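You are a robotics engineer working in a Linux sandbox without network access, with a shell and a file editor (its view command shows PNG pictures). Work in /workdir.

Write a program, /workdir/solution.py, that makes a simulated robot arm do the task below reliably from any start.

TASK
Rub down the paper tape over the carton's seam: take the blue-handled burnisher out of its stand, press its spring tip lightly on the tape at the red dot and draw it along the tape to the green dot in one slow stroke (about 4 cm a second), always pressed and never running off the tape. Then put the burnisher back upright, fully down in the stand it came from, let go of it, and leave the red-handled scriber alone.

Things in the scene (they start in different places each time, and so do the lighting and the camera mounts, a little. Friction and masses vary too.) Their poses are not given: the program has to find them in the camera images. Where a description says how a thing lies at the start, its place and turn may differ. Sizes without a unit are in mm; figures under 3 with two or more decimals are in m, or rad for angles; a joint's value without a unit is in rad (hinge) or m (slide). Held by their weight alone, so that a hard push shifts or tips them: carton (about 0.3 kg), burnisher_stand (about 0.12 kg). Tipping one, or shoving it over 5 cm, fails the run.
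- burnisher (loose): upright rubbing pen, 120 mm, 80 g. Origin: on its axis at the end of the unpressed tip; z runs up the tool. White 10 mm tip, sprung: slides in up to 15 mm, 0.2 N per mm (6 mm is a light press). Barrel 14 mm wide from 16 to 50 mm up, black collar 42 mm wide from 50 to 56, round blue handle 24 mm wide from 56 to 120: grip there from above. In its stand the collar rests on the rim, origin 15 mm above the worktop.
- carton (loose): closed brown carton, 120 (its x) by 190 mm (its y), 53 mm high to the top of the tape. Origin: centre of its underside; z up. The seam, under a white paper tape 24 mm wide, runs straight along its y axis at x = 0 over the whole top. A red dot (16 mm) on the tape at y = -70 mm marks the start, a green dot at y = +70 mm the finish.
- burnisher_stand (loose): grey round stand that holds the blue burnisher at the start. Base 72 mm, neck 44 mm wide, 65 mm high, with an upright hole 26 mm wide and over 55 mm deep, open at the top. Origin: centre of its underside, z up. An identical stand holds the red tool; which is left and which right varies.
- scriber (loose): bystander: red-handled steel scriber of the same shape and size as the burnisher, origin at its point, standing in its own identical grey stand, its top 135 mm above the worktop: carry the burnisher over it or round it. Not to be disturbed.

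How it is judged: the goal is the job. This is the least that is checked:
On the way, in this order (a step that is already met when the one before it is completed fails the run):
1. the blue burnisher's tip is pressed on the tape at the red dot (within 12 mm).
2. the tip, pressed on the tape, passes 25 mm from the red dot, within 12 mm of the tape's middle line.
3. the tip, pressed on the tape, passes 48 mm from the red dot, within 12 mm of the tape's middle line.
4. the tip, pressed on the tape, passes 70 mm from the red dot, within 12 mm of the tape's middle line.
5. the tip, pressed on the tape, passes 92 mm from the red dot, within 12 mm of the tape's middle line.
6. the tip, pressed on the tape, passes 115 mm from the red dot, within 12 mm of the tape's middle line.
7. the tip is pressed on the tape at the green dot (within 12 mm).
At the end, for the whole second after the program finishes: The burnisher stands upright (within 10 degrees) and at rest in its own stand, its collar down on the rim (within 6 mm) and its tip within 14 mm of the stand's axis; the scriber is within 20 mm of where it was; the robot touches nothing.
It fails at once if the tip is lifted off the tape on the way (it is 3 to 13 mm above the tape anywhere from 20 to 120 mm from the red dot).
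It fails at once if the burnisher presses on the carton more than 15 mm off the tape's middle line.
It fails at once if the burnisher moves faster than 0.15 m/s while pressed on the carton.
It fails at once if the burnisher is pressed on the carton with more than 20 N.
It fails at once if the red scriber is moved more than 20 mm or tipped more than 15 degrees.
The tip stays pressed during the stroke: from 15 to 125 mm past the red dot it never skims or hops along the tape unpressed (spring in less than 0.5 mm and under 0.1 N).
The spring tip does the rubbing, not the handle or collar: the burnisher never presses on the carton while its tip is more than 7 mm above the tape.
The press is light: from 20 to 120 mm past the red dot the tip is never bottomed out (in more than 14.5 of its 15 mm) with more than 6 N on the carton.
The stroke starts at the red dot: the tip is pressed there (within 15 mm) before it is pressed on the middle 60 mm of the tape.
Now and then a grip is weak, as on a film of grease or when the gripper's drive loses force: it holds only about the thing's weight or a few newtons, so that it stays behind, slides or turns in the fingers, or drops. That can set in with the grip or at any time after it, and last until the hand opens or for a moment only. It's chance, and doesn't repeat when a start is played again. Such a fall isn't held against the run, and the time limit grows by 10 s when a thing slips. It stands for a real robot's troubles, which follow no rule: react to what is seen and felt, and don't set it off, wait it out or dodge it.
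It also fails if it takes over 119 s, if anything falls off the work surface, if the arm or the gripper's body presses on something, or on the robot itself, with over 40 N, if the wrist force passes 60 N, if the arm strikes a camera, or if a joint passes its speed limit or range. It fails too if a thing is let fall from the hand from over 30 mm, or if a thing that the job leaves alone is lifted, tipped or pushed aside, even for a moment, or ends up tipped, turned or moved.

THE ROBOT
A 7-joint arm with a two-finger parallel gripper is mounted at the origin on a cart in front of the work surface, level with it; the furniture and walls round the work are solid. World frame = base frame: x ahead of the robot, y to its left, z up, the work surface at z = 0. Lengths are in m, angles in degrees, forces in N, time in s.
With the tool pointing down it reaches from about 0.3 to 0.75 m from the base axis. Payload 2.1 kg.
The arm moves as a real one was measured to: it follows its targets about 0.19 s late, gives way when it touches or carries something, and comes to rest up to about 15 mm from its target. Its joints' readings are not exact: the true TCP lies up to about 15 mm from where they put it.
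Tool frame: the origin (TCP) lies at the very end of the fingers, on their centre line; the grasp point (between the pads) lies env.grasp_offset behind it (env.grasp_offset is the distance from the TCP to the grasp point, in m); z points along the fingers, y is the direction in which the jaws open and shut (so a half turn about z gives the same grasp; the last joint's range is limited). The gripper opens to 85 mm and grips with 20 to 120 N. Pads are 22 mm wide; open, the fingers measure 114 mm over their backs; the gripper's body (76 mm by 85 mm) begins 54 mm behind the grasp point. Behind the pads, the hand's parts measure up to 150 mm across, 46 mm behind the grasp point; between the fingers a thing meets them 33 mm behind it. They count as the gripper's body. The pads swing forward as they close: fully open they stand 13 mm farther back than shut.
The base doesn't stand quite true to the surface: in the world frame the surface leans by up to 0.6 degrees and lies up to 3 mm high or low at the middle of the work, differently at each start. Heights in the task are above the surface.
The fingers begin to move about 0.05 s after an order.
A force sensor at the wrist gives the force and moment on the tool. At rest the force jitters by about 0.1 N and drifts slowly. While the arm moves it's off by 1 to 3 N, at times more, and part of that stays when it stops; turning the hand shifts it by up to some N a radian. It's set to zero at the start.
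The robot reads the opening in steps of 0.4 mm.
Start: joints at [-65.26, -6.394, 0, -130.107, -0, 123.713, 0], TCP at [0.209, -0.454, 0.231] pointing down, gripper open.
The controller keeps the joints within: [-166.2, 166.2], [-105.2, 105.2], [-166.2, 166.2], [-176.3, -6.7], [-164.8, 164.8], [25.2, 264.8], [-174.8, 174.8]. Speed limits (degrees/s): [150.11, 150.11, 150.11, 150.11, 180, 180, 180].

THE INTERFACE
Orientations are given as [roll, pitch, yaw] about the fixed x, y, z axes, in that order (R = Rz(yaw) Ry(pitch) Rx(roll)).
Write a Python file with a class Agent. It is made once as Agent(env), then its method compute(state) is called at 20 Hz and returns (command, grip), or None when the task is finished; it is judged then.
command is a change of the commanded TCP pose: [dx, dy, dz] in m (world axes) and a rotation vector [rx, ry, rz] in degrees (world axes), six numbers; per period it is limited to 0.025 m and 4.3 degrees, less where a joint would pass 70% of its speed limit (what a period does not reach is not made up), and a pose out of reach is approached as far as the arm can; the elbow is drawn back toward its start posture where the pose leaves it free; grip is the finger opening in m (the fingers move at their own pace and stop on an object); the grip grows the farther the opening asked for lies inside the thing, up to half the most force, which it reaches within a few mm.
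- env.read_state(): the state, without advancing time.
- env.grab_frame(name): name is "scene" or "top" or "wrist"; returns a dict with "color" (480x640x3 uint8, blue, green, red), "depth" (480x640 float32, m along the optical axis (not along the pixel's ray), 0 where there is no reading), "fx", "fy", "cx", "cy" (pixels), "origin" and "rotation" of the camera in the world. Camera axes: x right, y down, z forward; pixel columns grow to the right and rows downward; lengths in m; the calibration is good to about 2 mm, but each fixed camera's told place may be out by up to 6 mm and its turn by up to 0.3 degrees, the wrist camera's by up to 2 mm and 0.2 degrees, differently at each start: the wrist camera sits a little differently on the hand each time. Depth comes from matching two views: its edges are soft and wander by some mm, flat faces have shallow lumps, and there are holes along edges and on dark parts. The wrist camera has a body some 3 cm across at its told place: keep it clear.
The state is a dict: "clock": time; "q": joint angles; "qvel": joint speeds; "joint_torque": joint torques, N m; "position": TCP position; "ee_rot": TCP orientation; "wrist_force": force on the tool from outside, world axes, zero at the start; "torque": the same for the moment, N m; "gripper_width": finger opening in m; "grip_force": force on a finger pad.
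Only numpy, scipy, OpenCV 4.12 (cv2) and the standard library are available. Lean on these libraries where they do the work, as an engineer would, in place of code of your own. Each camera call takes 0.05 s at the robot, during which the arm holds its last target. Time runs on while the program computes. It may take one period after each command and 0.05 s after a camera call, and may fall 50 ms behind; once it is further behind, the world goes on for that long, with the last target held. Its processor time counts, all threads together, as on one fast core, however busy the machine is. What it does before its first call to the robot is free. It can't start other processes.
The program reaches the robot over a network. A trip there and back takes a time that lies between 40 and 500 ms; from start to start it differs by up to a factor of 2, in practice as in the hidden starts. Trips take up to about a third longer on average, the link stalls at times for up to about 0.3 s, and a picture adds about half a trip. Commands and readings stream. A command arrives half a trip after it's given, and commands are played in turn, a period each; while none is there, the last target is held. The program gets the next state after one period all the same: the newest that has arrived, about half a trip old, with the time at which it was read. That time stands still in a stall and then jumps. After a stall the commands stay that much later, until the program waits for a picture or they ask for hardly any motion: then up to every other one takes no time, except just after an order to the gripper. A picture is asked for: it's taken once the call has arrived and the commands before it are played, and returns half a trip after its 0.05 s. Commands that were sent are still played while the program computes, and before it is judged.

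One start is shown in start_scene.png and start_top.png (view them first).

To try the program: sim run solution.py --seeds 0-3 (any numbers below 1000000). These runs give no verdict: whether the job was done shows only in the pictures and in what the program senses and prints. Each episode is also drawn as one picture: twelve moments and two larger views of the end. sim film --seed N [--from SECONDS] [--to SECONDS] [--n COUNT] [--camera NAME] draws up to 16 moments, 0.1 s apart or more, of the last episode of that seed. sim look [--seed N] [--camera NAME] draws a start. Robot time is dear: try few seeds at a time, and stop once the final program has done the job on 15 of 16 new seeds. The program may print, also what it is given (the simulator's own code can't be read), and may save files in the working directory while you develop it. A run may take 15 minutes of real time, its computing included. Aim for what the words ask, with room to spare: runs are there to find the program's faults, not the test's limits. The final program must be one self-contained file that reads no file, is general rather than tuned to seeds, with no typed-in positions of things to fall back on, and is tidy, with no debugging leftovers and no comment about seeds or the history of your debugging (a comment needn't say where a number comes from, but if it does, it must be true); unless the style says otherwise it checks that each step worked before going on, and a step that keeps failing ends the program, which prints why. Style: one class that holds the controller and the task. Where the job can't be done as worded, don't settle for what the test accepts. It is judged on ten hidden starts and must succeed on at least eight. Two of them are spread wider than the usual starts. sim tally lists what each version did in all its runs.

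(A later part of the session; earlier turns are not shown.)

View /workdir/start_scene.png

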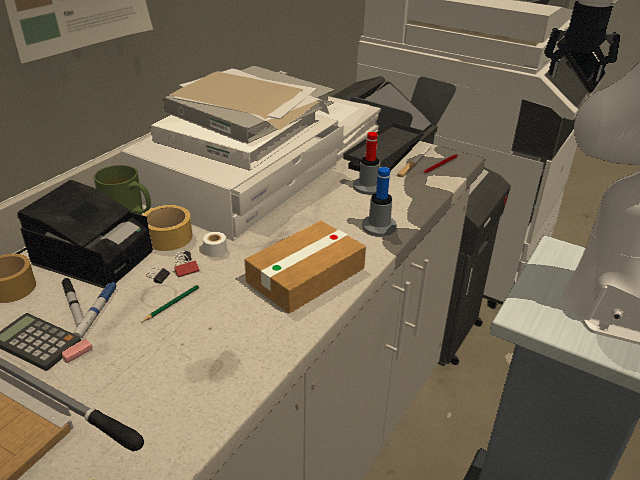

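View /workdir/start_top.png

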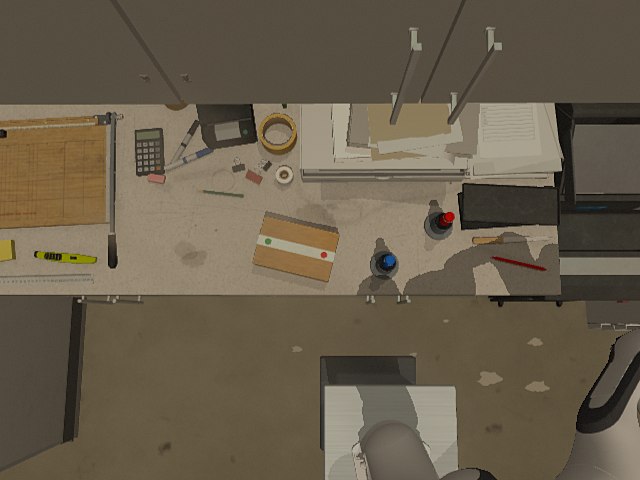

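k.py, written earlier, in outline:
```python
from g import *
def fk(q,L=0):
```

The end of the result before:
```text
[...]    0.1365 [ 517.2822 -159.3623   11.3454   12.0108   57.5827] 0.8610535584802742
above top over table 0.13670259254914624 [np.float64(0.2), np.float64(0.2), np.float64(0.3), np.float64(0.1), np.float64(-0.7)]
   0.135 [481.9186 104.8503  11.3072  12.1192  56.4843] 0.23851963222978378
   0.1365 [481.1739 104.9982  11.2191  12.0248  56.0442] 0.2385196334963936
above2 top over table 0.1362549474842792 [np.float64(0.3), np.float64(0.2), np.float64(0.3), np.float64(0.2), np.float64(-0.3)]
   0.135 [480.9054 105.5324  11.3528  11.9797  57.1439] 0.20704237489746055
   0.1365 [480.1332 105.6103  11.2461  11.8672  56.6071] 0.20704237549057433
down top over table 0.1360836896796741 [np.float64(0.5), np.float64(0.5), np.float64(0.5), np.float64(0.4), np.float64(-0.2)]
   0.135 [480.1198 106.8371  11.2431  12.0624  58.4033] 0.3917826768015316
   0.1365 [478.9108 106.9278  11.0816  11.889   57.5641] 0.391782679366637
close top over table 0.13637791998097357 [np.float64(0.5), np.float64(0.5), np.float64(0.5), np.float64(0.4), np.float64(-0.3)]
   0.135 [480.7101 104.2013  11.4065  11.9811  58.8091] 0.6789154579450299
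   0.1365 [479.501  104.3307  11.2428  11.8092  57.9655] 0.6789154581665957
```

```bash
cd /workdir; cat > solution.py <<'E'
"""Rub down the tape on a carton with the blue burnisher, then put the burnisher back."""
from collections import deque

import cv2
import numpy as np
from scipy.optimize import least_squares
from scipy.spatial.transform import Rotation

PERIOD = 0.05
UP = np.array([0.0, 0.0, 1.0])

# Things (m). Heights are above the worktop.
TAPE_HEIGHT = 0.053
DOT_SPACING = 0.140
RIM_HEIGHT = 0.065
SEATED_TIP_HEIGHT = 0.015
TOOL_LENGTH = 0.1213                 # tip to end face, as the wrist camera measures it
BLUE_LENGTH = 0.057                  # outline of the blue part, likewise
BLUE_RADII = (0.0113, 0.0120)        # at the end face and at the collar
HUES = {"blue": (112, 17), "red": (0, 7), "green": (68, 18)}    # centre, half width

# How the job is done (m, m/s, N).
OPEN = 0.085
GRIP_DEPTH = 0.044                   # fingertips below the handle's end face
LOOK_HEIGHT = 0.19                   # of the empty hand's fingertips
CARRY_HEIGHT = 0.10                  # of the burnisher's tip
SCRIBER_BERTH = 0.075
PRESS = 0.007
STROKE_SPEED = 0.04
FORCE_LIMIT = 25.0

# Arm model: modified Denavit-Hartenberg rows (a, d, alpha), springs and joint friction.
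LINKS = [(0, 0.333, 0), (0, 0, -90), (0, 0.316, 90), (0.0825, 0, 90),
         (-0.0825, 0.384, -90), (0, 0, 90), (0.088, 0, 90)]
WRIST_TO_FLANGE = 0.107
WRIST_TO_TCP = 0.2804
JOINT_SPRINGS = np.diag([40.0, 30, 50, 25, 35, 25, 10])
FLANGE_SPRINGS = np.diag([400.0, 400, 400, 15, 15, 15])
JOINT_FRICTION = np.array([0.5, 0.85, 0.2, 0.55, 0.5, 0.55, 0.25])


class Failure(Exception):
    """A step did not work."""


class Slip(Failure):
    """The burnisher is no longer held as it was."""


class Agent:
    """Controller and task. Steps that move are generators yielding one command a period."""

    def __init__(self, env):
        self.env = env
        self.state = env.read_state()
        self.recent = deque(maxlen=12)
        self.aim = self.hand()               # where the hand is meant to be
        self.sent = self.hand()              # sum of the commands given
        self.bias = np.zeros(6)              # standing error of the arm, added to the aim
        self.slack = np.zeros(7)             # side of its friction band each joint is on, -1..1
        self.grip = OPEN
        self.trip = 0.5
        self.held = None                     # tip and axis of the burnisher in the hand's frame
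        self.steps = self.run()

    def compute(self, state):
        self.state = state
        self.recent.append(state)
        command = next(self.steps, None)
        return None if command is None else (command, self.grip)

    # ------------------------------------------------------------------ task

    def run(self):
        try:
            self.locate_things()
            yield from self.survey_tape()
            yield from self.take_from_stand()
            yield from self.rub()
            yield from self.put_in_stand()
            print("Done: the tape is rubbed down and the burnisher is back in its stand.")
        except Failure as reason:
            print(f"Giving up: {reason}.")

    def survey_tape(self):
        """Measure each dot with the hand above it, where the arm's errors are the stroke's."""
        for colour in ("green", "red"):
            yield from self.travel(self.dots[colour], self.along_tape())
            self.dots[colour] = self.find_dot(self.look(), colour)
        spacing = np.linalg.norm(self.dots["green"] - self.dots["red"])
        if abs(spacing - DOT_SPACING) > 0.012:
            raise Failure(f"the dots seem {spacing * 1000:.0f} mm apart")

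    def take_from_stand(self):
        turn = self.pointing_down(0.0)
        yield from self.travel(self.seat, turn)
        tip, axis = self.find_burnisher(self.look(), self.seat, UP)
        self.seat, self.upright = tip, axis
        end = tip + TOOL_LENGTH * axis
        yield from self.move(end + 0.012 * UP, turn)
        yield from self.settle(0.003)
        if not (yield from self.move(end - GRIP_DEPTH * axis, turn, speed=0.06, stop_force=8)):
            raise Failure("the fingers met something on the way to the handle")
        yield from self.settle(0.0015)
        yield from self.close_on(tip, axis)
        yield from self.move_tip(self.seat + 0.025 * UP, speed=0.05)
        yield from self.rest()
        self.check_hold()
        yield from self.move_tip(self.above(self.seat, CARRY_HEIGHT), speed=0.08)
        yield from self.rest()
        self.check_hold()

    def rub(self):
        start, finish = self.dots["red"], self.dots["green"]
        yield from self.carry(start, self.along_tape())
        yield from self.move_tip(start + 0.012 * UP, speed=0.06)
        yield from self.rest()
        view = self.check_hold()
        shift = self.surface_point(view, start) - start
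        start, finish = start + shift, finish + shift
        yield from self.move_tip(start + 0.008 * UP, speed=0.04)
        yield from self.settle(0.002)
        yield from self.move_tip(start - PRESS * UP, speed=0.025, stop_force=6)
        yield from self.settle(0.0015)
        self.check_press(start)
        yield from self.stroke(start - PRESS * UP, finish - PRESS * UP)
        yield from self.settle(0.004)
        self.check_press(finish)
        yield from self.move_tip(self.above(finish, CARRY_HEIGHT), speed=0.06)
        yield from self.rest()
        self.check_hold()

    def stroke(self, start, finish):
        """Draw the tip along the line, steering out its errors in height and to the side."""
        length = np.linalg.norm(finish - start)
        along = (finish - start) / length
        ramp = np.ones(6) / 6
        strides = np.convolve(np.ones(round(length / STROKE_SPEED / PERIOD)), ramp)
        for stride in strides * length / strides.sum():
            error = start - self.tip()
            error -= (error @ along) * along
            yield from self.step(np.r_[stride * along, 0, 0, 0], np.r_[0.04 * error, 0, 0, 0])

    def check_press(self, dot):
        view = self.check_hold()
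        press = self.surface_point(view, dot)[2] - self.tip()[2]
        miss = np.linalg.norm((self.tip() - dot)[:2])
        print(f"Tip pressed in {press * 1000:.1f} mm, {miss * 1000:.1f} mm from the dot.")

    def put_in_stand(self):
        yield from self.carry(self.seat, self.pointing_down(0.0))
        yield from self.rest()
        self.check_hold()
        yield from self.move_tip(self.above(self.seat, RIM_HEIGHT + 0.010), speed=0.05)
        yield from self.settle(0.0015)
        yield from self.move_tip(self.seat + 0.006 * UP, speed=0.04, stop_force=6)
        yield from self.settle(0.002)
        yield from self.move_tip(self.seat - 0.003 * UP, speed=0.015, stop_force=4)
        yield from self.rest()
        self.check_hold()
        yield from self.let_go()
        yield from self.move(self.above(self.aim[0], LOOK_HEIGHT), self.aim[1], speed=0.08)
        yield from self.rest()
        tip, axis = self.find_burnisher(self.look(), self.seat, UP)
        print("end", (tip - self.seat) * 1e3, axis - self.upright)

    # ------------------------------------------------------------------ holding

    def close_on(self, tip, axis):
        self.grip = 0.0
        yield from self.wait_for_fingers()
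        if not 0.018 < self.state["gripper_width"] < 0.030:
            raise Failure("the fingers did not close on the handle")
        self.measure_hold(self.look(), tip, axis)

    def let_go(self):
        self.held = None
        self.grip = OPEN
        yield from self.wait_for_fingers()
        if self.state["gripper_width"] < OPEN - 0.01:
            raise Failure("the fingers did not open")

    def wait_for_fingers(self):
        yield from self.pause(self.trip + 0.3)
        yield from self.until_steady("gripper_width", 0.0005)

    def measure_hold(self, view, tip, axis):
        tip, axis = self.find_burnisher(view, tip, axis)
        position, turn = self.hand()
        self.held = turn.inv().apply([tip - position, axis])

    def check_hold(self):
        """Measure the burnisher in the fingers again; return the view."""
        view, before = self.look(), self.held
        self.measure_hold(view, self.tip(), self.hand()[1].apply(before[1]))
        print("hold", round(self.state["clock"], 1), np.round(self.held[0] * 1e3, 1), np.round(self.held[1], 3))
        return view

    def tip(self):
        position, turn = self.hand()
        return position + turn.apply(self.held[0])

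    # ------------------------------------------------------------------ paths

    def above(self, point, height):
        return np.r_[point[:2], self.seat[2] - SEATED_TIP_HEIGHT + height]

    @staticmethod
    def pointing_down(yaw):
        return Rotation.from_euler("xyz", [np.pi, 0, yaw])

    def along_tape(self):
        """Jaws in line with the stroke, so that the tip's drag cannot turn the handle."""
        run = self.dots["green"] - self.dots["red"]
        return self.pointing_down((np.arctan2(run[1], run[0])) % np.pi - np.pi / 2)

    def travel(self, point, turn):
        """Take the empty hand to where it looks down on a point."""
        yield from self.move(self.above(point, LOOK_HEIGHT), turn, speed=0.22)
        yield from self.rest()

    def carry(self, point, turn):
        """Carry the burnisher, upright, to above a point and round the scriber."""
        goal = self.above(point, CARRY_HEIGHT)
        here = self.above(self.tip(), CARRY_HEIGHT)
        along = (goal - here) / max(np.linalg.norm(goal - here), 1e-6)
        scriber = self.above(self.scriber, CARRY_HEIGHT)
        reach = (scriber - here) @ along
        side = np.cross(UP, along)
        offset = (scriber - here) @ side
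        if 0 < reach < np.linalg.norm(goal - here) and abs(offset) < SCRIBER_BERTH:
            corner = scriber - np.copysign(SCRIBER_BERTH + 0.01, offset) * side
            yield from self.move_tip(corner, speed=0.12)
        yield from self.move_tip(goal, turn, speed=0.12)

    def move_tip(self, point, turn=None, **how):
        """Move the held burnisher's tip to a point, tilting the hand to keep it upright."""
        turn = self.aim[1] if turn is None else turn
        turn = Rotation.align_vectors([self.upright], [turn.apply(self.held[1])])[0] * turn
        return (yield from self.move(point - turn.apply(self.held[0]), turn, **how))

    # ------------------------------------------------------------------ arm control

    def hand(self):
        return self.state["position"].copy(), self.rotation(self.state["ee_rot"])

    @staticmethod
    def rotation(angles):
        return Rotation.from_euler("xyz", angles, degrees=True)

    @staticmethod
    def difference(pose, base):
        return np.r_[pose[0] - base[0], (pose[1] * base[1].inv()).as_rotvec()]

    @staticmethod
    def shifted(pose, change):
        return pose[0] + change[:3], Rotation.from_rotvec(change[3:]) * pose[1]

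    @staticmethod
    def joint_frames(q):
        frames = [np.eye(4)]
        for (a, d, alpha), angle in zip(LINKS, q):
            link = np.eye(4)
            link[:3, :3] = Rotation.from_euler("XZ", [alpha, angle], degrees=True).as_matrix()
            link[:3, 3] = [a, 0, 0] + d * link[:3, 2]
            frames.append(frames[-1] @ link)
        return np.array(frames[1:])

    @staticmethod
    def jacobian(frames, reach):
        axes, origins = frames[:, :3, 2], frames[:, :3, 3]
        return np.vstack([np.cross(axes, origins[-1] + reach * axes[-1] - origins).T, axes.T])

    def step(self, advance=np.zeros(6), correction=np.zeros(6)):
        """One period: advance the aim, and lead it by what overcomes the joints' friction."""
        self.aim = self.shifted(self.aim, advance)
        self.bias = self.bias + correction
        frames = self.joint_frames(self.state["q"])
        tcp, flange = self.jacobian(frames, WRIST_TO_TCP), self.jacobian(frames, WRIST_TO_FLANGE)
        joint_step = np.degrees(np.linalg.pinv(tcp) @ (advance + correction))
        self.slack = np.clip(self.slack + np.clip(joint_step / 0.1, -0.5, 0.5), -1, 1)
        stiffness = JOINT_SPRINGS + flange.T @ FLANGE_SPRINGS @ flange
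        lead = tcp @ np.linalg.solve(stiffness, JOINT_FRICTION * self.slack)
        target = self.shifted(self.aim, self.bias + lead)
        change, self.sent = self.difference(target, self.sent), target
        yield np.r_[change[:3], np.degrees(change[3:])]
        if self.held is not None and self.state["gripper_width"] < 0.012:
            raise Slip("the burnisher fell from the fingers")

    def move(self, position, turn, speed=0.1, stop_force=FORCE_LIMIT):
        """Move smoothly in a line. Return False if stopped by a force on the hand."""
        change = self.difference((position, turn), self.aim)
        seconds = max(np.linalg.norm(change[:3]) / speed, np.linalg.norm(change[3:]) / 0.6, 0.3)
        progress = (1 - np.cos(np.linspace(0, np.pi, round(seconds / PERIOD) + 1))) / 2
        force = self.state["wrist_force"]
        for share in np.diff(progress):
            yield from self.step(share * change)
            if np.linalg.norm(self.state["wrist_force"] - force) > stop_force:
                return False
        return True

    def pause(self, seconds):
        for _ in range(round(seconds / PERIOD)):
            yield from self.step()

    def until_steady(self, key, tolerance):
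        for _ in range(40):
            older = [s for s in self.recent if s["clock"] < self.state["clock"] - 0.14]
            if older and np.linalg.norm(older[-1][key] - self.state[key]) < tolerance:
                return
            yield from self.step()

    def rest(self):
        """Wait until the commands given have been played and the arm is still."""
        yield from self.pause(self.trip + 0.25)
        yield from self.until_steady("position", 0.0003)

    def settle(self, tolerance):
        """Trim the bias until the fingertips, or the held burnisher's tip, are on target."""
        for _ in range(4):
            yield from self.rest()
            error = self.difference(self.aim, self.hand())
            lever = np.zeros(3) if self.held is None else self.aim[1].apply(self.held[0])
            miss = error[:3] + np.cross(error[3:], lever)
            print("  miss", round(self.state["clock"], 1), np.round(miss * 1e3, 1), np.round(np.degrees(error[3:]), 1))
            if np.linalg.norm(miss) < tolerance:
                return
            for _ in range(5):
                yield from self.step(correction=0.8 * error / 5)
        yield from self.rest()

    # ------------------------------------------------------------------ vision

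    def look(self, camera="wrist"):
        """Take a picture and add each pixel's ray, place in the world and colour."""
        view = self.env.grab_frame(camera)
        self.state = self.env.read_state()
        rows, columns = np.indices(view["depth"].shape, dtype=np.float32)
        view["axes"] = self.rotation(view["rotation"]).as_matrix()
        view["rays"] = np.dstack([(columns - view["cx"]) / view["fx"],
                                  (rows - view["cy"]) / view["fy"],
                                  np.ones_like(rows)]) @ view["axes"].T.astype(np.float32)
        depth = np.where(view["depth"] > 0, view["depth"], np.nan)
        view["points"] = view["rays"] * depth[..., None] + view["origin"].astype(np.float32)
        view["hsv"] = cv2.cvtColor(view["color"], cv2.COLOR_BGR2HSV)
        return view

    @staticmethod
    def blobs(view, colour, min_area, heights=None):
        """Patches of a colour as (mask, place in the world), largest first."""
        hue, saturation, value = cv2.split(view["hsv"])
        centre, width = HUES[colour]
        mask = (abs((hue.astype(int) - centre + 90) % 180 - 90) <= width)
        mask &= (saturation > 100) & (value > 20)
        if heights is None:
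            mask = cv2.morphologyEx(mask.astype(np.uint8), cv2.MORPH_OPEN, np.ones((3, 3)))
        else:
            mask &= (view["points"][..., 2] > heights[0]) & (view["points"][..., 2] < heights[1])
        _, labels, stats, _ = cv2.connectedComponentsWithStats(mask.astype(np.uint8))
        areas = stats[1:, cv2.CC_STAT_AREA]
        found = []
        for index in np.argsort(-areas)[:min(12, np.sum(areas >= min_area))]:
            patch = labels == index + 1
            points = view["points"][patch & (view["depth"] > 0)]
            if len(points):
                found.append((patch, np.median(points, axis=0).astype(float)))
        return found

    def locate_things(self):
        """Find the two tools and the dots roughly, with the fixed cameras."""
        handles, dots = {}, None
        for count, camera in enumerate(("top", "scene", "top", "scene"), 1):
            view = self.look(camera)
            if count == 1:
                self.trip = float(np.clip(self.state["clock"] / 1.3, 0.1, 0.6))
            for colour in ("blue", "red"):
                for _, place in self.blobs(view, colour, 15, (0.08, 0.15)):
                    if 0.25 < np.hypot(*place[:2]) < 0.8:
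                        handles.setdefault(colour, place)
            reds, greens = ([place for _, place in self.blobs(view, colour, 10, (0.03, 0.075))]
                            for colour in ("red", "green"))
            pairs = [(abs(np.linalg.norm(red - green) - DOT_SPACING), red, green)
                     for red in reds for green in greens]
            misfit, red, green = min(pairs, key=lambda pair: pair[0], default=(1, None, None))
            if dots is None and misfit < 0.012:
                dots = {"red": red, "green": green}
            if dots and len(handles) == 2:
                self.dots, self.scriber = dots, handles["red"]
                self.seat = np.r_[handles["blue"][:2], SEATED_TIP_HEIGHT]
                return
        raise Failure("the fixed cameras do not show both tools and both dots")

    @staticmethod
    def fit_surface(view, point):
        """Plane z = c . (x, y, 1) of the level face round a point."""
        points = view["points"][::3, ::3].reshape(-1, 3).astype(float)
        points = points[(np.linalg.norm(points[:, :2] - point[:2], axis=1) < 0.08)
                        & (abs(points[:, 2] - point[2]) < 0.022)]
        if len(points) < 200:
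            raise Failure("the carton's top is not where it was seen")
        terms = np.c_[points[:, :2], np.ones(len(points))]
        plane = np.r_[0, 0, np.median(points[:, 2])]
        for band in (0.004, 0.002, 0.002):
            near = abs(terms @ plane - points[:, 2]) < band
            plane = np.linalg.lstsq(terms[near], points[near, 2], rcond=None)[0]
        return plane

    def surface_point(self, view, point):
        return np.r_[point[:2], self.fit_surface(view, point) @ np.r_[point[:2], 1]]

    def find_dot(self, view, colour):
        """Where the ray through the dot's centre meets the carton's top."""
        for patch, place in self.blobs(view, colour, 100):
            if np.linalg.norm(place - self.dots[colour]) < 0.04:
                plane = self.fit_surface(view, place)
                normal, ray = np.r_[-plane[:2], 1], view["rays"][patch].mean(axis=0)
                return view["origin"] + ray * (plane[2] - normal @ view["origin"]) / (normal @ ray)
        raise Failure(f"the wrist camera does not show the {colour} dot")

    def find_burnisher(self, view, tip, axis):
        """Fit the handle's outline and depth near a guess; return the tip and the axis."""
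        middle = tip + (TOOL_LENGTH - BLUE_LENGTH / 2) * axis
        patches = [patch for patch, place in self.blobs(view, "blue", 80)
                   if np.linalg.norm(place - middle) < 0.06]
        if not patches:
            raise Slip("the burnisher's handle is not where it should be")
        mask = np.any(patches, axis=0).astype(np.uint8)
        points = view["points"][(cv2.erode(mask, np.ones((7, 7))) > 0) & (view["depth"] > 0)]
        points = points[::max(1, len(points) // 250)].astype(float)
        angles = np.linspace(0, 2 * np.pi, 48, endpoint=False)
        circle = np.c_[np.cos(angles), np.sin(angles)]
        extent = (cv2.convexHull(cv2.findNonZero(mask))[:, 0] @ circle.T).max(axis=0) + 0.5
        across = np.linalg.svd(axis[None])[2][1:]

        def misfit(pose):
            end, tilt = pose[:3], Rotation.from_rotvec(pose[3:] @ across)
            direction, ring = tilt.apply(axis), circle @ tilt.apply(across)
            edges = np.vstack([end + BLUE_RADII[0] * ring,
                               end + BLUE_RADII[1] * ring - BLUE_LENGTH * direction])
            edges = (edges - view["origin"]) @ view["axes"]
            pixels = edges[:, :2] / edges[:, 2:] * [view["fx"], view["fy"]] + [view["cx"], view["cy"]]
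            height = (points - end) @ direction
            radius = np.linalg.norm(points - end - np.outer(height, direction), axis=1)
            return np.r_[(pixels @ circle.T).max(axis=0) - extent,
                         300 * np.maximum(height, radius - BLUE_RADII[0])]

        guess = np.r_[points.mean(axis=0) + 0.015 * axis, 0, 0]
        fit = least_squares(misfit, guess, loss="soft_l1", x_scale=[1e-3] * 3 + [0.02] * 2,
                            ftol=1e-4, max_nfev=40)
        axis = Rotation.from_rotvec(fit.x[3:] @ across).apply(axis)
        print("  fit", round(np.abs(fit.fun[:48]).mean(), 2), round(np.abs(fit.fun[48:]).mean(), 2), np.round(axis, 3))
        return fit.x[:3] - TOOL_LENGTH * axis, axis
E
cat > tail.py <<'E'

import pickle as _pk, time as _tm, sys as _sys
_Base = Agent
class Agent(_Base):
    def __init__(s, env):
        s._log=[]; s._fr=[]; s._id=int(_tm.time()*1000)%10**8*100+int(abs(env.read_state()['joint_torque'][0])*1e4)%100; print('ID',s._id); super().__init__(env)
    def look(s, camera='wrist'):
        v=super().look(camera); s._fr.append({**{k:v[k] for k in('color','depth','fx','fy','cx','cy','origin','rotation')},'st':s.state,'n':camera}); return v
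    def compute(s, st):
        o=super().compute(st); g=s.steps; names=[]
        while g is not None and getattr(g,'gi_frame',None): names.append(g.gi_code.co_name); g=g.gi_yieldfrom
        s._log.append((names,s.aim[0],s.aim[1].as_matrix(),st,None if s.held is None else np.array(s.held),s.sent[0],s.bias))
        if o is None: _pk.dump((s._log,s._fr,{k:getattr(s,k,None) for k in('dots','seat','scriber','trip')}),open('/workdir/d/r%d.pkl'%s._id,'wb'))
        return o
E
cat > go.sh <<'E'
cat solution.py tail.py $2 > dev.py; sim run dev.py --seeds $1
E
cat > pl.py <<'E'
from k import *
import sys
log,fr,info=pickle.load(open('d/r%s.pkl'%sys.argv[1],'rb'));print(info)
if len(sys.argv)>2: log=[l for l in log if float(sys.argv[2])<l[3]['clock']<float(sys.argv[3])]
t=np.array([l[3]['clock'] for l in log]);dl=int(info['trip']/.05+4)
def tip(p,Rm,h): return p+(Rm@h[0] if h is not None else 0)
A=np.array([tip(log[max(i-dl,0)][1],log[max(i-dl,0)][2],l[4]) for i,l in enumerate(log)]);M=np.array([tip(l[3]['position'],rot(l[3]['ee_rot']),l[4]) for l in log])
plot([('err',np.clip((M-A)*1e3,-8,8)),('z',np.c_[A[:,2],M[:,2]]),('bias',[l[6][:3]*1e3 for l in log]),('F',[l[3]['wrist_force'] for l in log]),('T',[l[3]['torque'] for l in log]),('grip',[(l[3]['grip_force'],l[3]['gripper_width']*1e3) for l in log])],t,'a.png',['.'.join(n[:6] for n in l[0][2:3]) for l in log],H=220)
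E
sh go.sh 0-2
```

```text
seed 0: ran (22.32 s)
  peaks (forces smoothed over 0.04 s; joint_speed as a share of its limit): {'wrist_N': 2.59, 'joint_speed': 0.34}
  printed:
    ID 1762068063
      fit 0.26 0.21 [-0.017  0.016  1.   ]
      miss 13.0 [2.1 1.1 7.2] [ 0.1 -0.4  0.1]
      miss 14.1 [-2.3 -0.2 -2.6] [-0.   0.5 -0.1]
      miss 15.0 [-0.7 -0.8 -1.8] [-0.2  0.2 -0.1]
      miss 16.6 [ 1.3 -0.3  0.3] [-0.2 -0.3 -0. ]
      fit 0.52 0.22 [-0.008  0.002  1.   ]
      fit 0.37 0.19 [-0.008  0.012  1.   ]
    hold 19.8 [  0.2  -0.6 103.4] [-0.001 -0.006 -1.   ]
    Giving up: the burnisher fell from the fingers.
seed 1: ran (50.14 s, 0.05 s of it while the program computed)
  peaks (forces smoothed over 0.04 s; joint_speed as a share of its limit): {'wrist_N': 3.32, 'joint_speed': 0.31}
  printed:
    ID 1762068058
      fit 0.22 0.16 [-0.023  0.013  1.   ]
      miss 12.4 [3.  1.7 7.9] [ 0.4 -0.4  0.1]
      miss 13.4 [-3.1  0.5 -3.5] [0.  0.5 0.1]
      miss 14.5 [-1.   0.2 -1.4] [0.  0.1 0. ]
      miss 16.1 [1.2 1.3 0.8] [ 0.1 -0.4  0. ]
      miss 17.0 [-0.1 -0.4  0.3] [-0.  -0.1 -0.1]
      fit 0.51 0.19 [-0.012  0.003  1.   ]
      fit 0.49 0.19 [-0.026  0.003  1.   ]
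    hold 20.2 [-1.3  0.9 77.7] [-0.013 -0.003 -1.   ]
      fit 0.47 0.17 [-0.026  0.002  1.   ]
    hold 22.3 [-1.3  0.8 77.6] [-0.013 -0.003 -1.   ]
      fit 0.48 0.2 [-0.019  0.006  1.   ]
    hold 25.2 [-1.2  0.8 77.8] [-0.014 -0.003 -1.   ]
      miss 26.1 [ 1.4 -2.2 -0.3] [-0.3 -0.2  0.2]
      miss 27.2 [ 0.6 -0.5 -0. ] [-0.1 -0.1  0.2]
      miss 28.5 [ 0.3 -0.2  0.2] [-0.  -0.   0.2]
      fit 0.44 0.19 [-0.021  0.015  1.   ]
    hold 28.9 [-1.4  1.  77.7] [-0.012 -0.005 -1.   ]
    Tip pressed in 7.2 mm, 0.4 mm from the dot.
      miss 33.5 [-0.7  1.2  0.1] [-0.3  0.4 -0.2]
      fit 0.5 0.19 [-0.027  0.009  1.   ]
    hold 33.9 [-1.4  0.9 77.8] [-0.012 -0.003 -1.   ]
    Tip pressed in 7.4 mm, 1.5 mm from the dot.
      fit 0.5 0.19 [-0.029  0.01   1.   ]
    hold 36.0 [-1.4  0.9 77.7] [-0.011 -0.002 -1.   ]
      fit 0.48 0.19 [-0.02   0.011  1.   ]
    hold 39.5 [-1.3  0.7 77.6] [-0.012 -0.003 -1.   ]
      miss 40.7 [0.9 1.6 3.4] [ 0.1 -0.2 -0. ]
      miss 41.8 [-0.9 -0.1 -0.4] [ 0.   0.3 -0.2]
      miss 43.8 [ 0.   1.  -0.7] [ 0.2  0.1 -0.1]
      fit 0.48 0.19 [-0.023  0.014  1.   ]
    hold 45.4 [-1.7  0.7 77.7] [-0.01  -0.002 -1.   ]
      fit 0.19 0.16 [-0.027  0.017  0.999]
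    end [ 3.2301482  -3.52205189 -0.06825254] [-0.00434029  0.00359617 -0.00016163]
    Done: the tape is rubbed down and the burnisher is back in its stand.
seed 2: ran (58.23 s, 0.05 s of it while the program computed)
  peaks (forces smoothed over 0.04 s; joint_speed as a share of its limit): {'wrist_N': 3.37, 'joint_speed': 0.44}
  printed:
    ID 1762068399
      fit 0.26 0.19 [-0.018  0.006  1.   ]
      miss 14.0 [2.2 2.3 7.3] [ 0.3 -0.4  0.1]
      miss 15.2 [-2.4  0.2 -2.7] [ 0.1  0.5 -0. ]
      miss 16.3 [-0.7  0.3 -2.1] [0.  0.2 0. ]
      miss 18.0 [1.7 0.2 0.7] [ 0.  -0.4  0.1]
      miss 18.9 [ 0.1 -0.1  0.2] [-0.  -0.1  0. ]
      fit 0.51 0.18 [-0.013 -0.003  1.   ]
      fit 0.42 0.19 [-0.023 -0.005  1.   ]
    hold 22.8 [-0.7 -1.4 77.2] [-0.013  0.004 -1.   ]
      fit 0.47 0.2 [-0.026 -0.003  1.   ]
    hold 25.0 [-0.6 -1.3 77.2] [-0.014  0.003 -1.   ]
      fit 0.51 0.2 [-0.011  0.002  1.   ]
    hold 28.6 [-0.7 -1.3 77.1] [-0.013  0.003 -1.   ]
      miss 29.7 [ 1.4 -1.6  0.3] [-0.2 -0.3 -0.1]
      miss 30.9 [ 0.1 -0.4  0.2] [-0.1 -0.1 -0. ]
      miss 32.6 [ 0.5  0.  -0.2] [-0. -0. -0.]
      fit 0.48 0.19 [-0.018  0.005  1.   ]
    hold 33.2 [-0.7 -1.2 77.2] [-0.013  0.003 -1.   ]
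    Tip pressed in 6.9 mm, 0.5 mm from the dot.
      miss 38.0 [0.4 1.  0.4] [-0.2  0.3 -0. ]
      fit 0.49 0.2 [-0.025  0.001  1.   ]
    hold 38.9 [-0.6 -1.3 77.2] [-0.014  0.004 -1.   ]
    Tip pressed in 7.6 mm, 0.7 mm from the dot.
      fit 0.48 0.17 [-0.024  0.005  1.   ]
    hold 41.2 [-0.7 -1.2 77.3] [-0.012  0.003 -1.   ]
      fit 0.53 0.18 [-0.018  0.005  1.   ]
    hold 45.2 [-0.7 -1.4 77.2] [-0.013  0.003 -1.   ]
      miss 46.6 [0.8 0.9 4. ] [ 0.1 -0.1  0.1]
      miss 47.9 [-2.2 -0.6 -0.1] [-0.1  0.4  0.1]
      miss 48.9 [-0.4 -0.8  0.3] [-0.2  0.2  0.1]
      miss 51.0 [ 1.6 -0.4 -0.9] [-0.1 -0.3  0.1]
      fit 0.51 0.21 [-0.015  0.003  1.   ]
    hold 52.9 [-0.8 -1.3 77.2] [-0.012  0.003 -1.   ]
      fit 0.21 0.18 [-0.023  0.006  1.   ]
    end [ 0.71030019 -2.08393129 -0.07416725] [-4.49372605e-03  5.48688121e-04 -9.65139236e-05]
    Done: the tape is rubbed down and the burnisher is back in its stand.
seed 0 drawn, picture: /workdir/pics/film_13_0.png
seed 1 drawn, picture: /workdir/pics/film_13_1.png
seed 2 drawn, picture: /workdir/pics/film_13_2.png
3 run
```

```bash
cd /workdir; python3 pl.py 1762068399 24 58
```

View /workdir/a.png

View /workdir/pics/film_13_0.png

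```text
{'dots': {'red': array([0.5206, 0.1488, 0.0547]), 'green': array([0.567 , 0.2825, 0.0566])}, 'seat': array([ 0.5353, -0.0088,  0.0166]), 'scriber': array([ 0.4597, -0.168 ,  0.1079]), 'trip': 0.3013076923076923}
```

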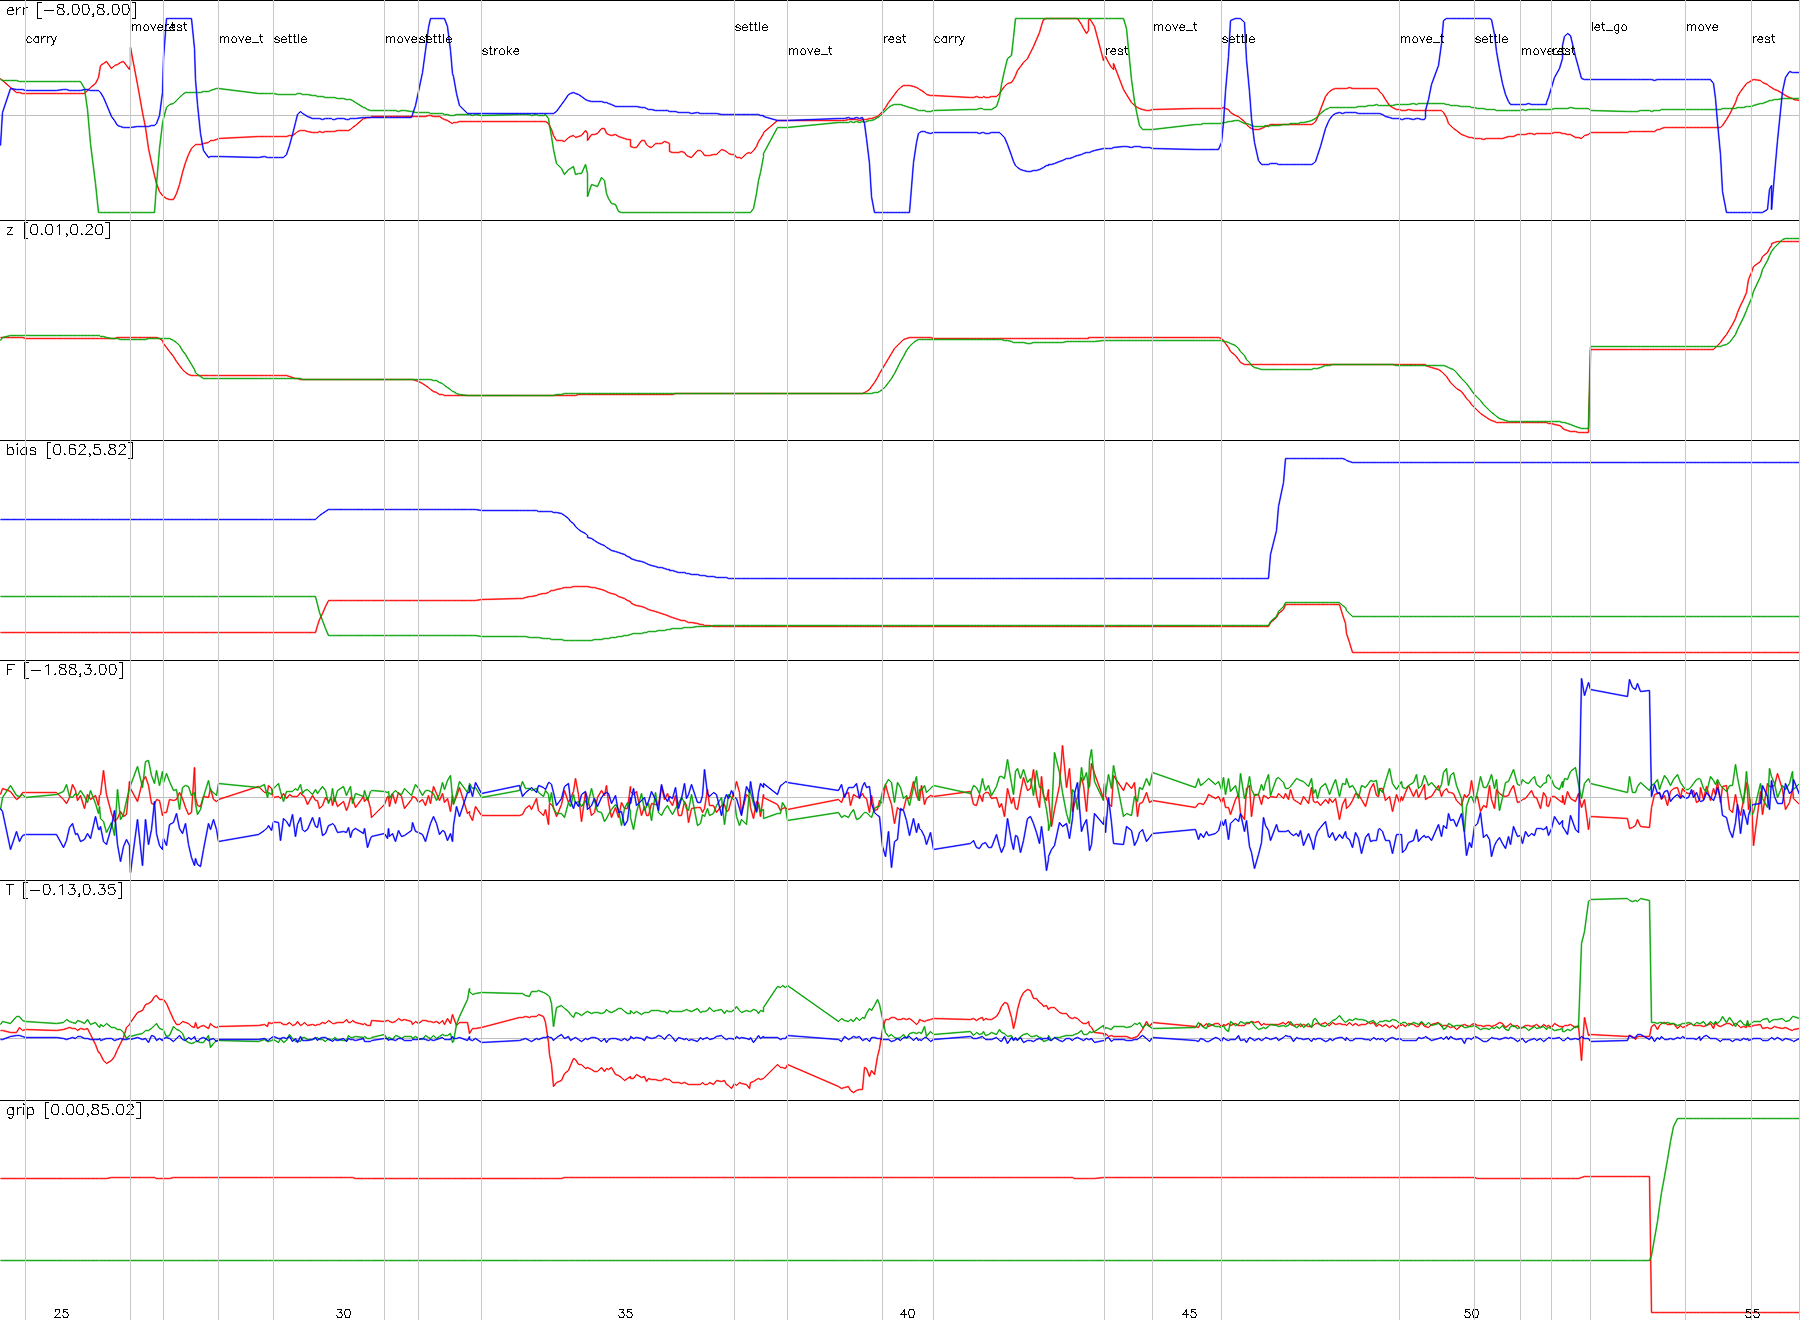

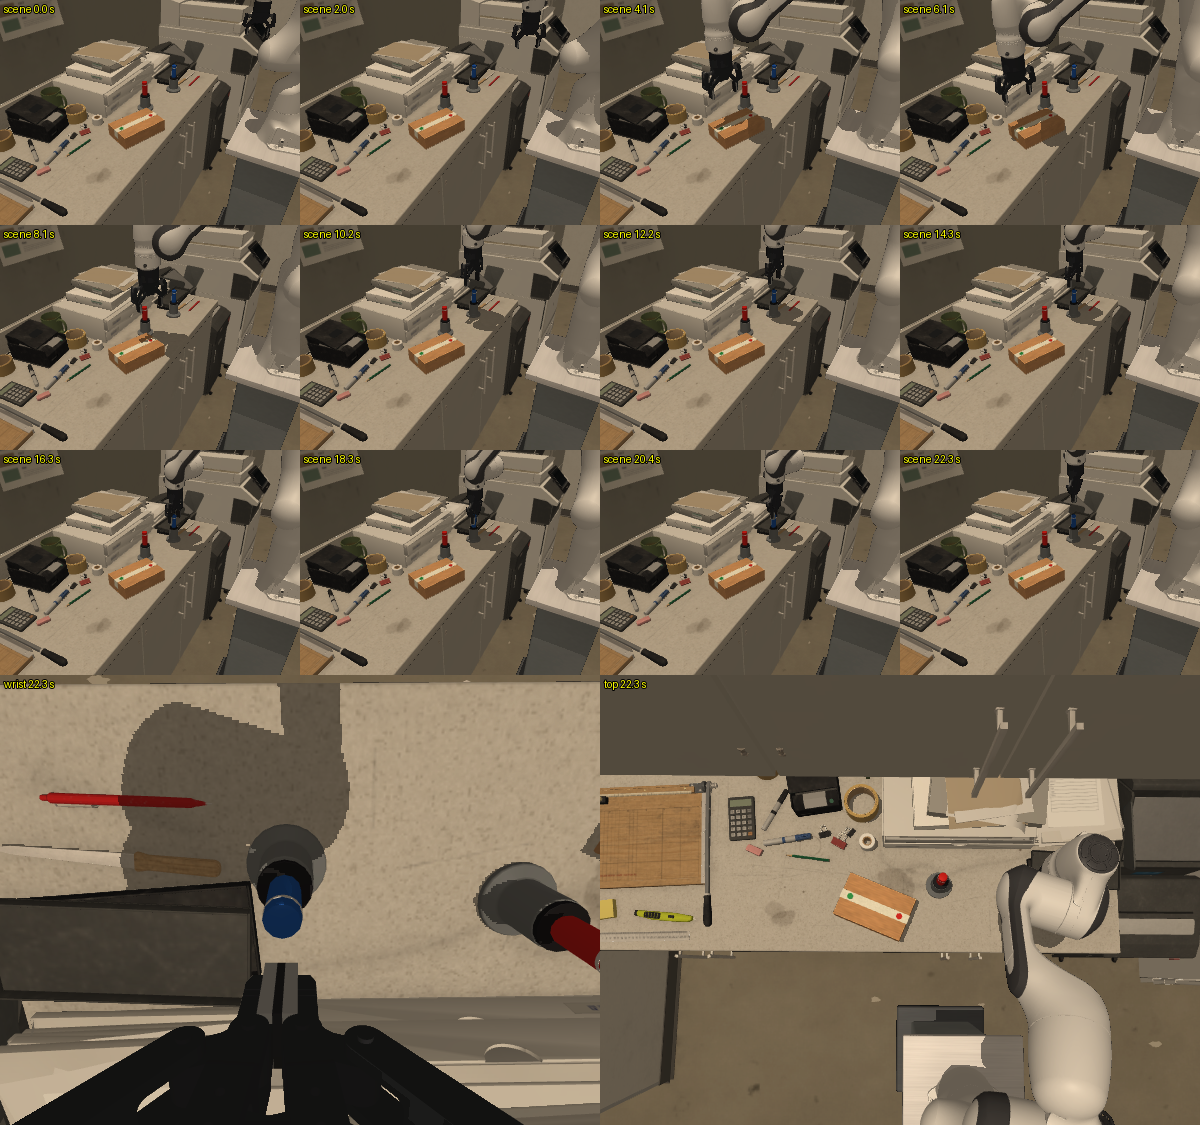

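```bash
cd /workdir; cat > pf.py <<'E'
from k import *
import sys
for i in sys.argv[1:]:
  log,fr,info=pickle.load(open('d/r%s.pkl'%i,'rb'))
  k=[j for j,l in enumerate(log) if 'stroke' in l[0]]
  if not k: continue
  F=np.array([l[3]['wrist_force'] for l in log]);a,b=k[0],k[-1]
  T=np.array([l[3]['position']+rot(l[3]['ee_rot'])@l[4][0] if l[4] is not None else [0,0,0] for l in log])
  r,g=info['dots']['red'],info['dots']['green'];d=(g-r)/np.linalg.norm(g-r);s=(T-r)@d;E=T-r-s[:,None]*d
  j=np.arange(a-80,b+70);j=j[np.array([log[x][4] is not None for x in j])]
  air=j[(E[j,2]>.002)];on=j[(s[j]>.01)&(s[j]<.13)&(E[j,2]<.003)&(j>a)&(j<b+15)]
  lat=E[on]@np.cross([0,0,1],d)
  print(i,'air',F[air].mean(0),'on',F[on].mean(0)-F[air].mean(0),'press',-E[on,2].max()*1e3,-E[on,2].min()*1e3,'lat',abs(lat).max()*1e3,'v',(s[on[-1]]-s[on[0]])/(log[on[-1]][3]['clock']-log[on[0]][3]['clock']))
E
python3 pf.py 1762068399 1762068058; python3 pl.py 1762068063 15 24
```

View /workdir/a.png

```text
1762068399 air [-0.0715  0.1656 -0.887 ] on [-0.0621 -0.4618  0.8354] press 4.773555574133331 6.548175751115708 lat 0.9820307407193976 v 0.0381568543375207
1762068058 air [ 0.2045  0.8236 -0.7682] on [ 0.1634 -0.3977  0.7551] press 5.783175386783568 7.295943658172611 lat 1.2065505284570848 v 0.03924564294222042
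{'dots': {'red': array([0.4711, 0.1672, 0.0599]), 'green': array([0.5255, 0.2977, 0.0613])}, 'seat': array([ 0.5201, -0.1618,  0.0212]), 'scriber': array([0.5523, 0.063 , 0.1145]), 'trip': 0.20515384615384613}
```

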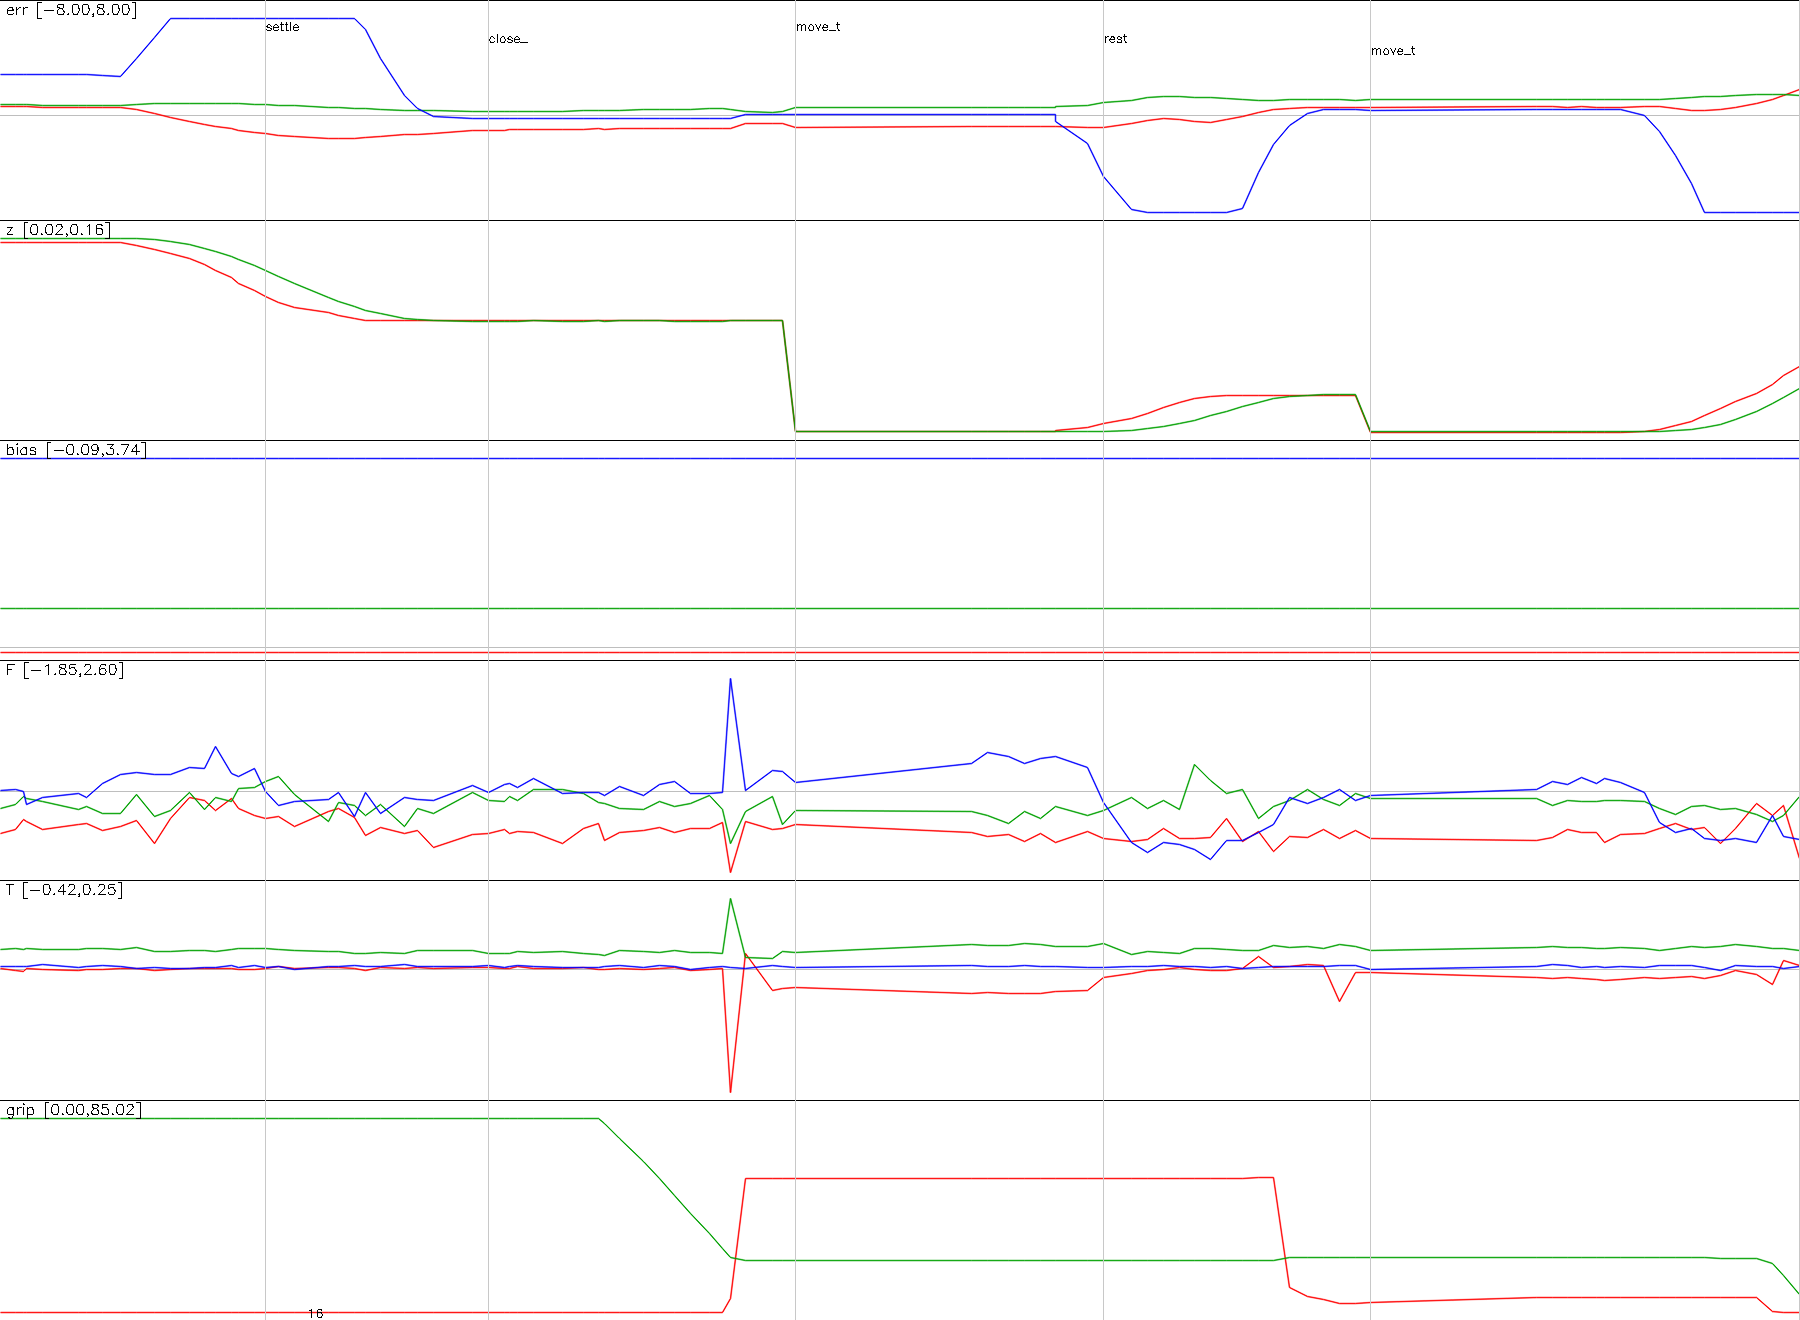

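```bash
cd /workdir; cat > cal.py <<'E'
def _stroke(s,start,finish):
    dot=start+PRESS*UP
    for d in (-3,2,5,8,11,14,16,18,20,11,5,-3):
        yield from s.move_tip(dot-d*1e-3*UP,speed=.01); yield from s.rest(); F=[]
        for i in range(14):
            yield from s.step(); F.append(s.state['wrist_force'])
        print('CAL',d,round((dot[2]-s.tip()[2])*1e3,1),np.round(np.mean(F,0),2))
    raise Failure('cal')
Agent.stroke=_stroke
E
sh go.sh 3-4 cal.py | grep -E "CAL|seed|Giv|Tip"
```

```text
seed 3: ran (53.79 s)
    Tip pressed in 7.0 mm, 0.7 mm from the dot.
    CAL -3 -1.2 [-0.03  0.1  -1.21]
    CAL 2 2.0 [-0.11  0.22 -1.01]
    CAL 5 4.4 [-0.1   0.08 -0.65]
    CAL 8 6.7 [-0.15  0.09 -0.17]
    CAL 11 9.0 [-0.35 -0.19  0.28]
    CAL 14 11.2 [-0.59 -0.12  0.76]
    CAL 16 12.6 [-0.64 -0.08  1.07]
    CAL 18 14.1 [-0.66 -0.04  1.43]
    CAL 20 15.6 [-0.82 -0.12  1.6 ]
    CAL 11 10.4 [-0.74 -0.21  0.35]
    CAL 5 5.7 [-0.29 -0.17 -0.49]
    CAL -3 -1.2 [-0.14  0.07 -1.31]
    Giving up: cal.
seed 4: ran (54.93 s)
    Tip pressed in 7.2 mm, 0.8 mm from the dot.
    CAL -3 -1.6 [ 0.21 -0.25 -1.25]
    CAL 2 2.2 [ 0.42 -0.12 -1.05]
    CAL 5 4.6 [ 0.24 -0.05 -0.56]
    CAL 8 6.8 [ 0.19 -0.15 -0.24]
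    CAL 11 9.2 [ 0.05 -0.2   0.32]
    CAL 14 11.5 [ 0.  -0.3  0.8]
    CAL 16 12.9 [-0.04 -0.4   1.12]
    CAL 18 14.5 [-0.19 -0.26  1.36]
    CAL 20 16.0 [-0.38 -0.42  1.61]
    CAL 11 10.1 [ 0.01 -0.23  0.24]
    CAL 5 5.3 [ 0.14 -0.11 -0.79]
    CAL -3 -1.6 [ 0.46 -0.18 -1.23]
    Giving up: cal.
seed 3 drawn, picture: /workdir/pics/film_15_3.png
seed 4 drawn, picture: /workdir/pics/film_15_4.png
```

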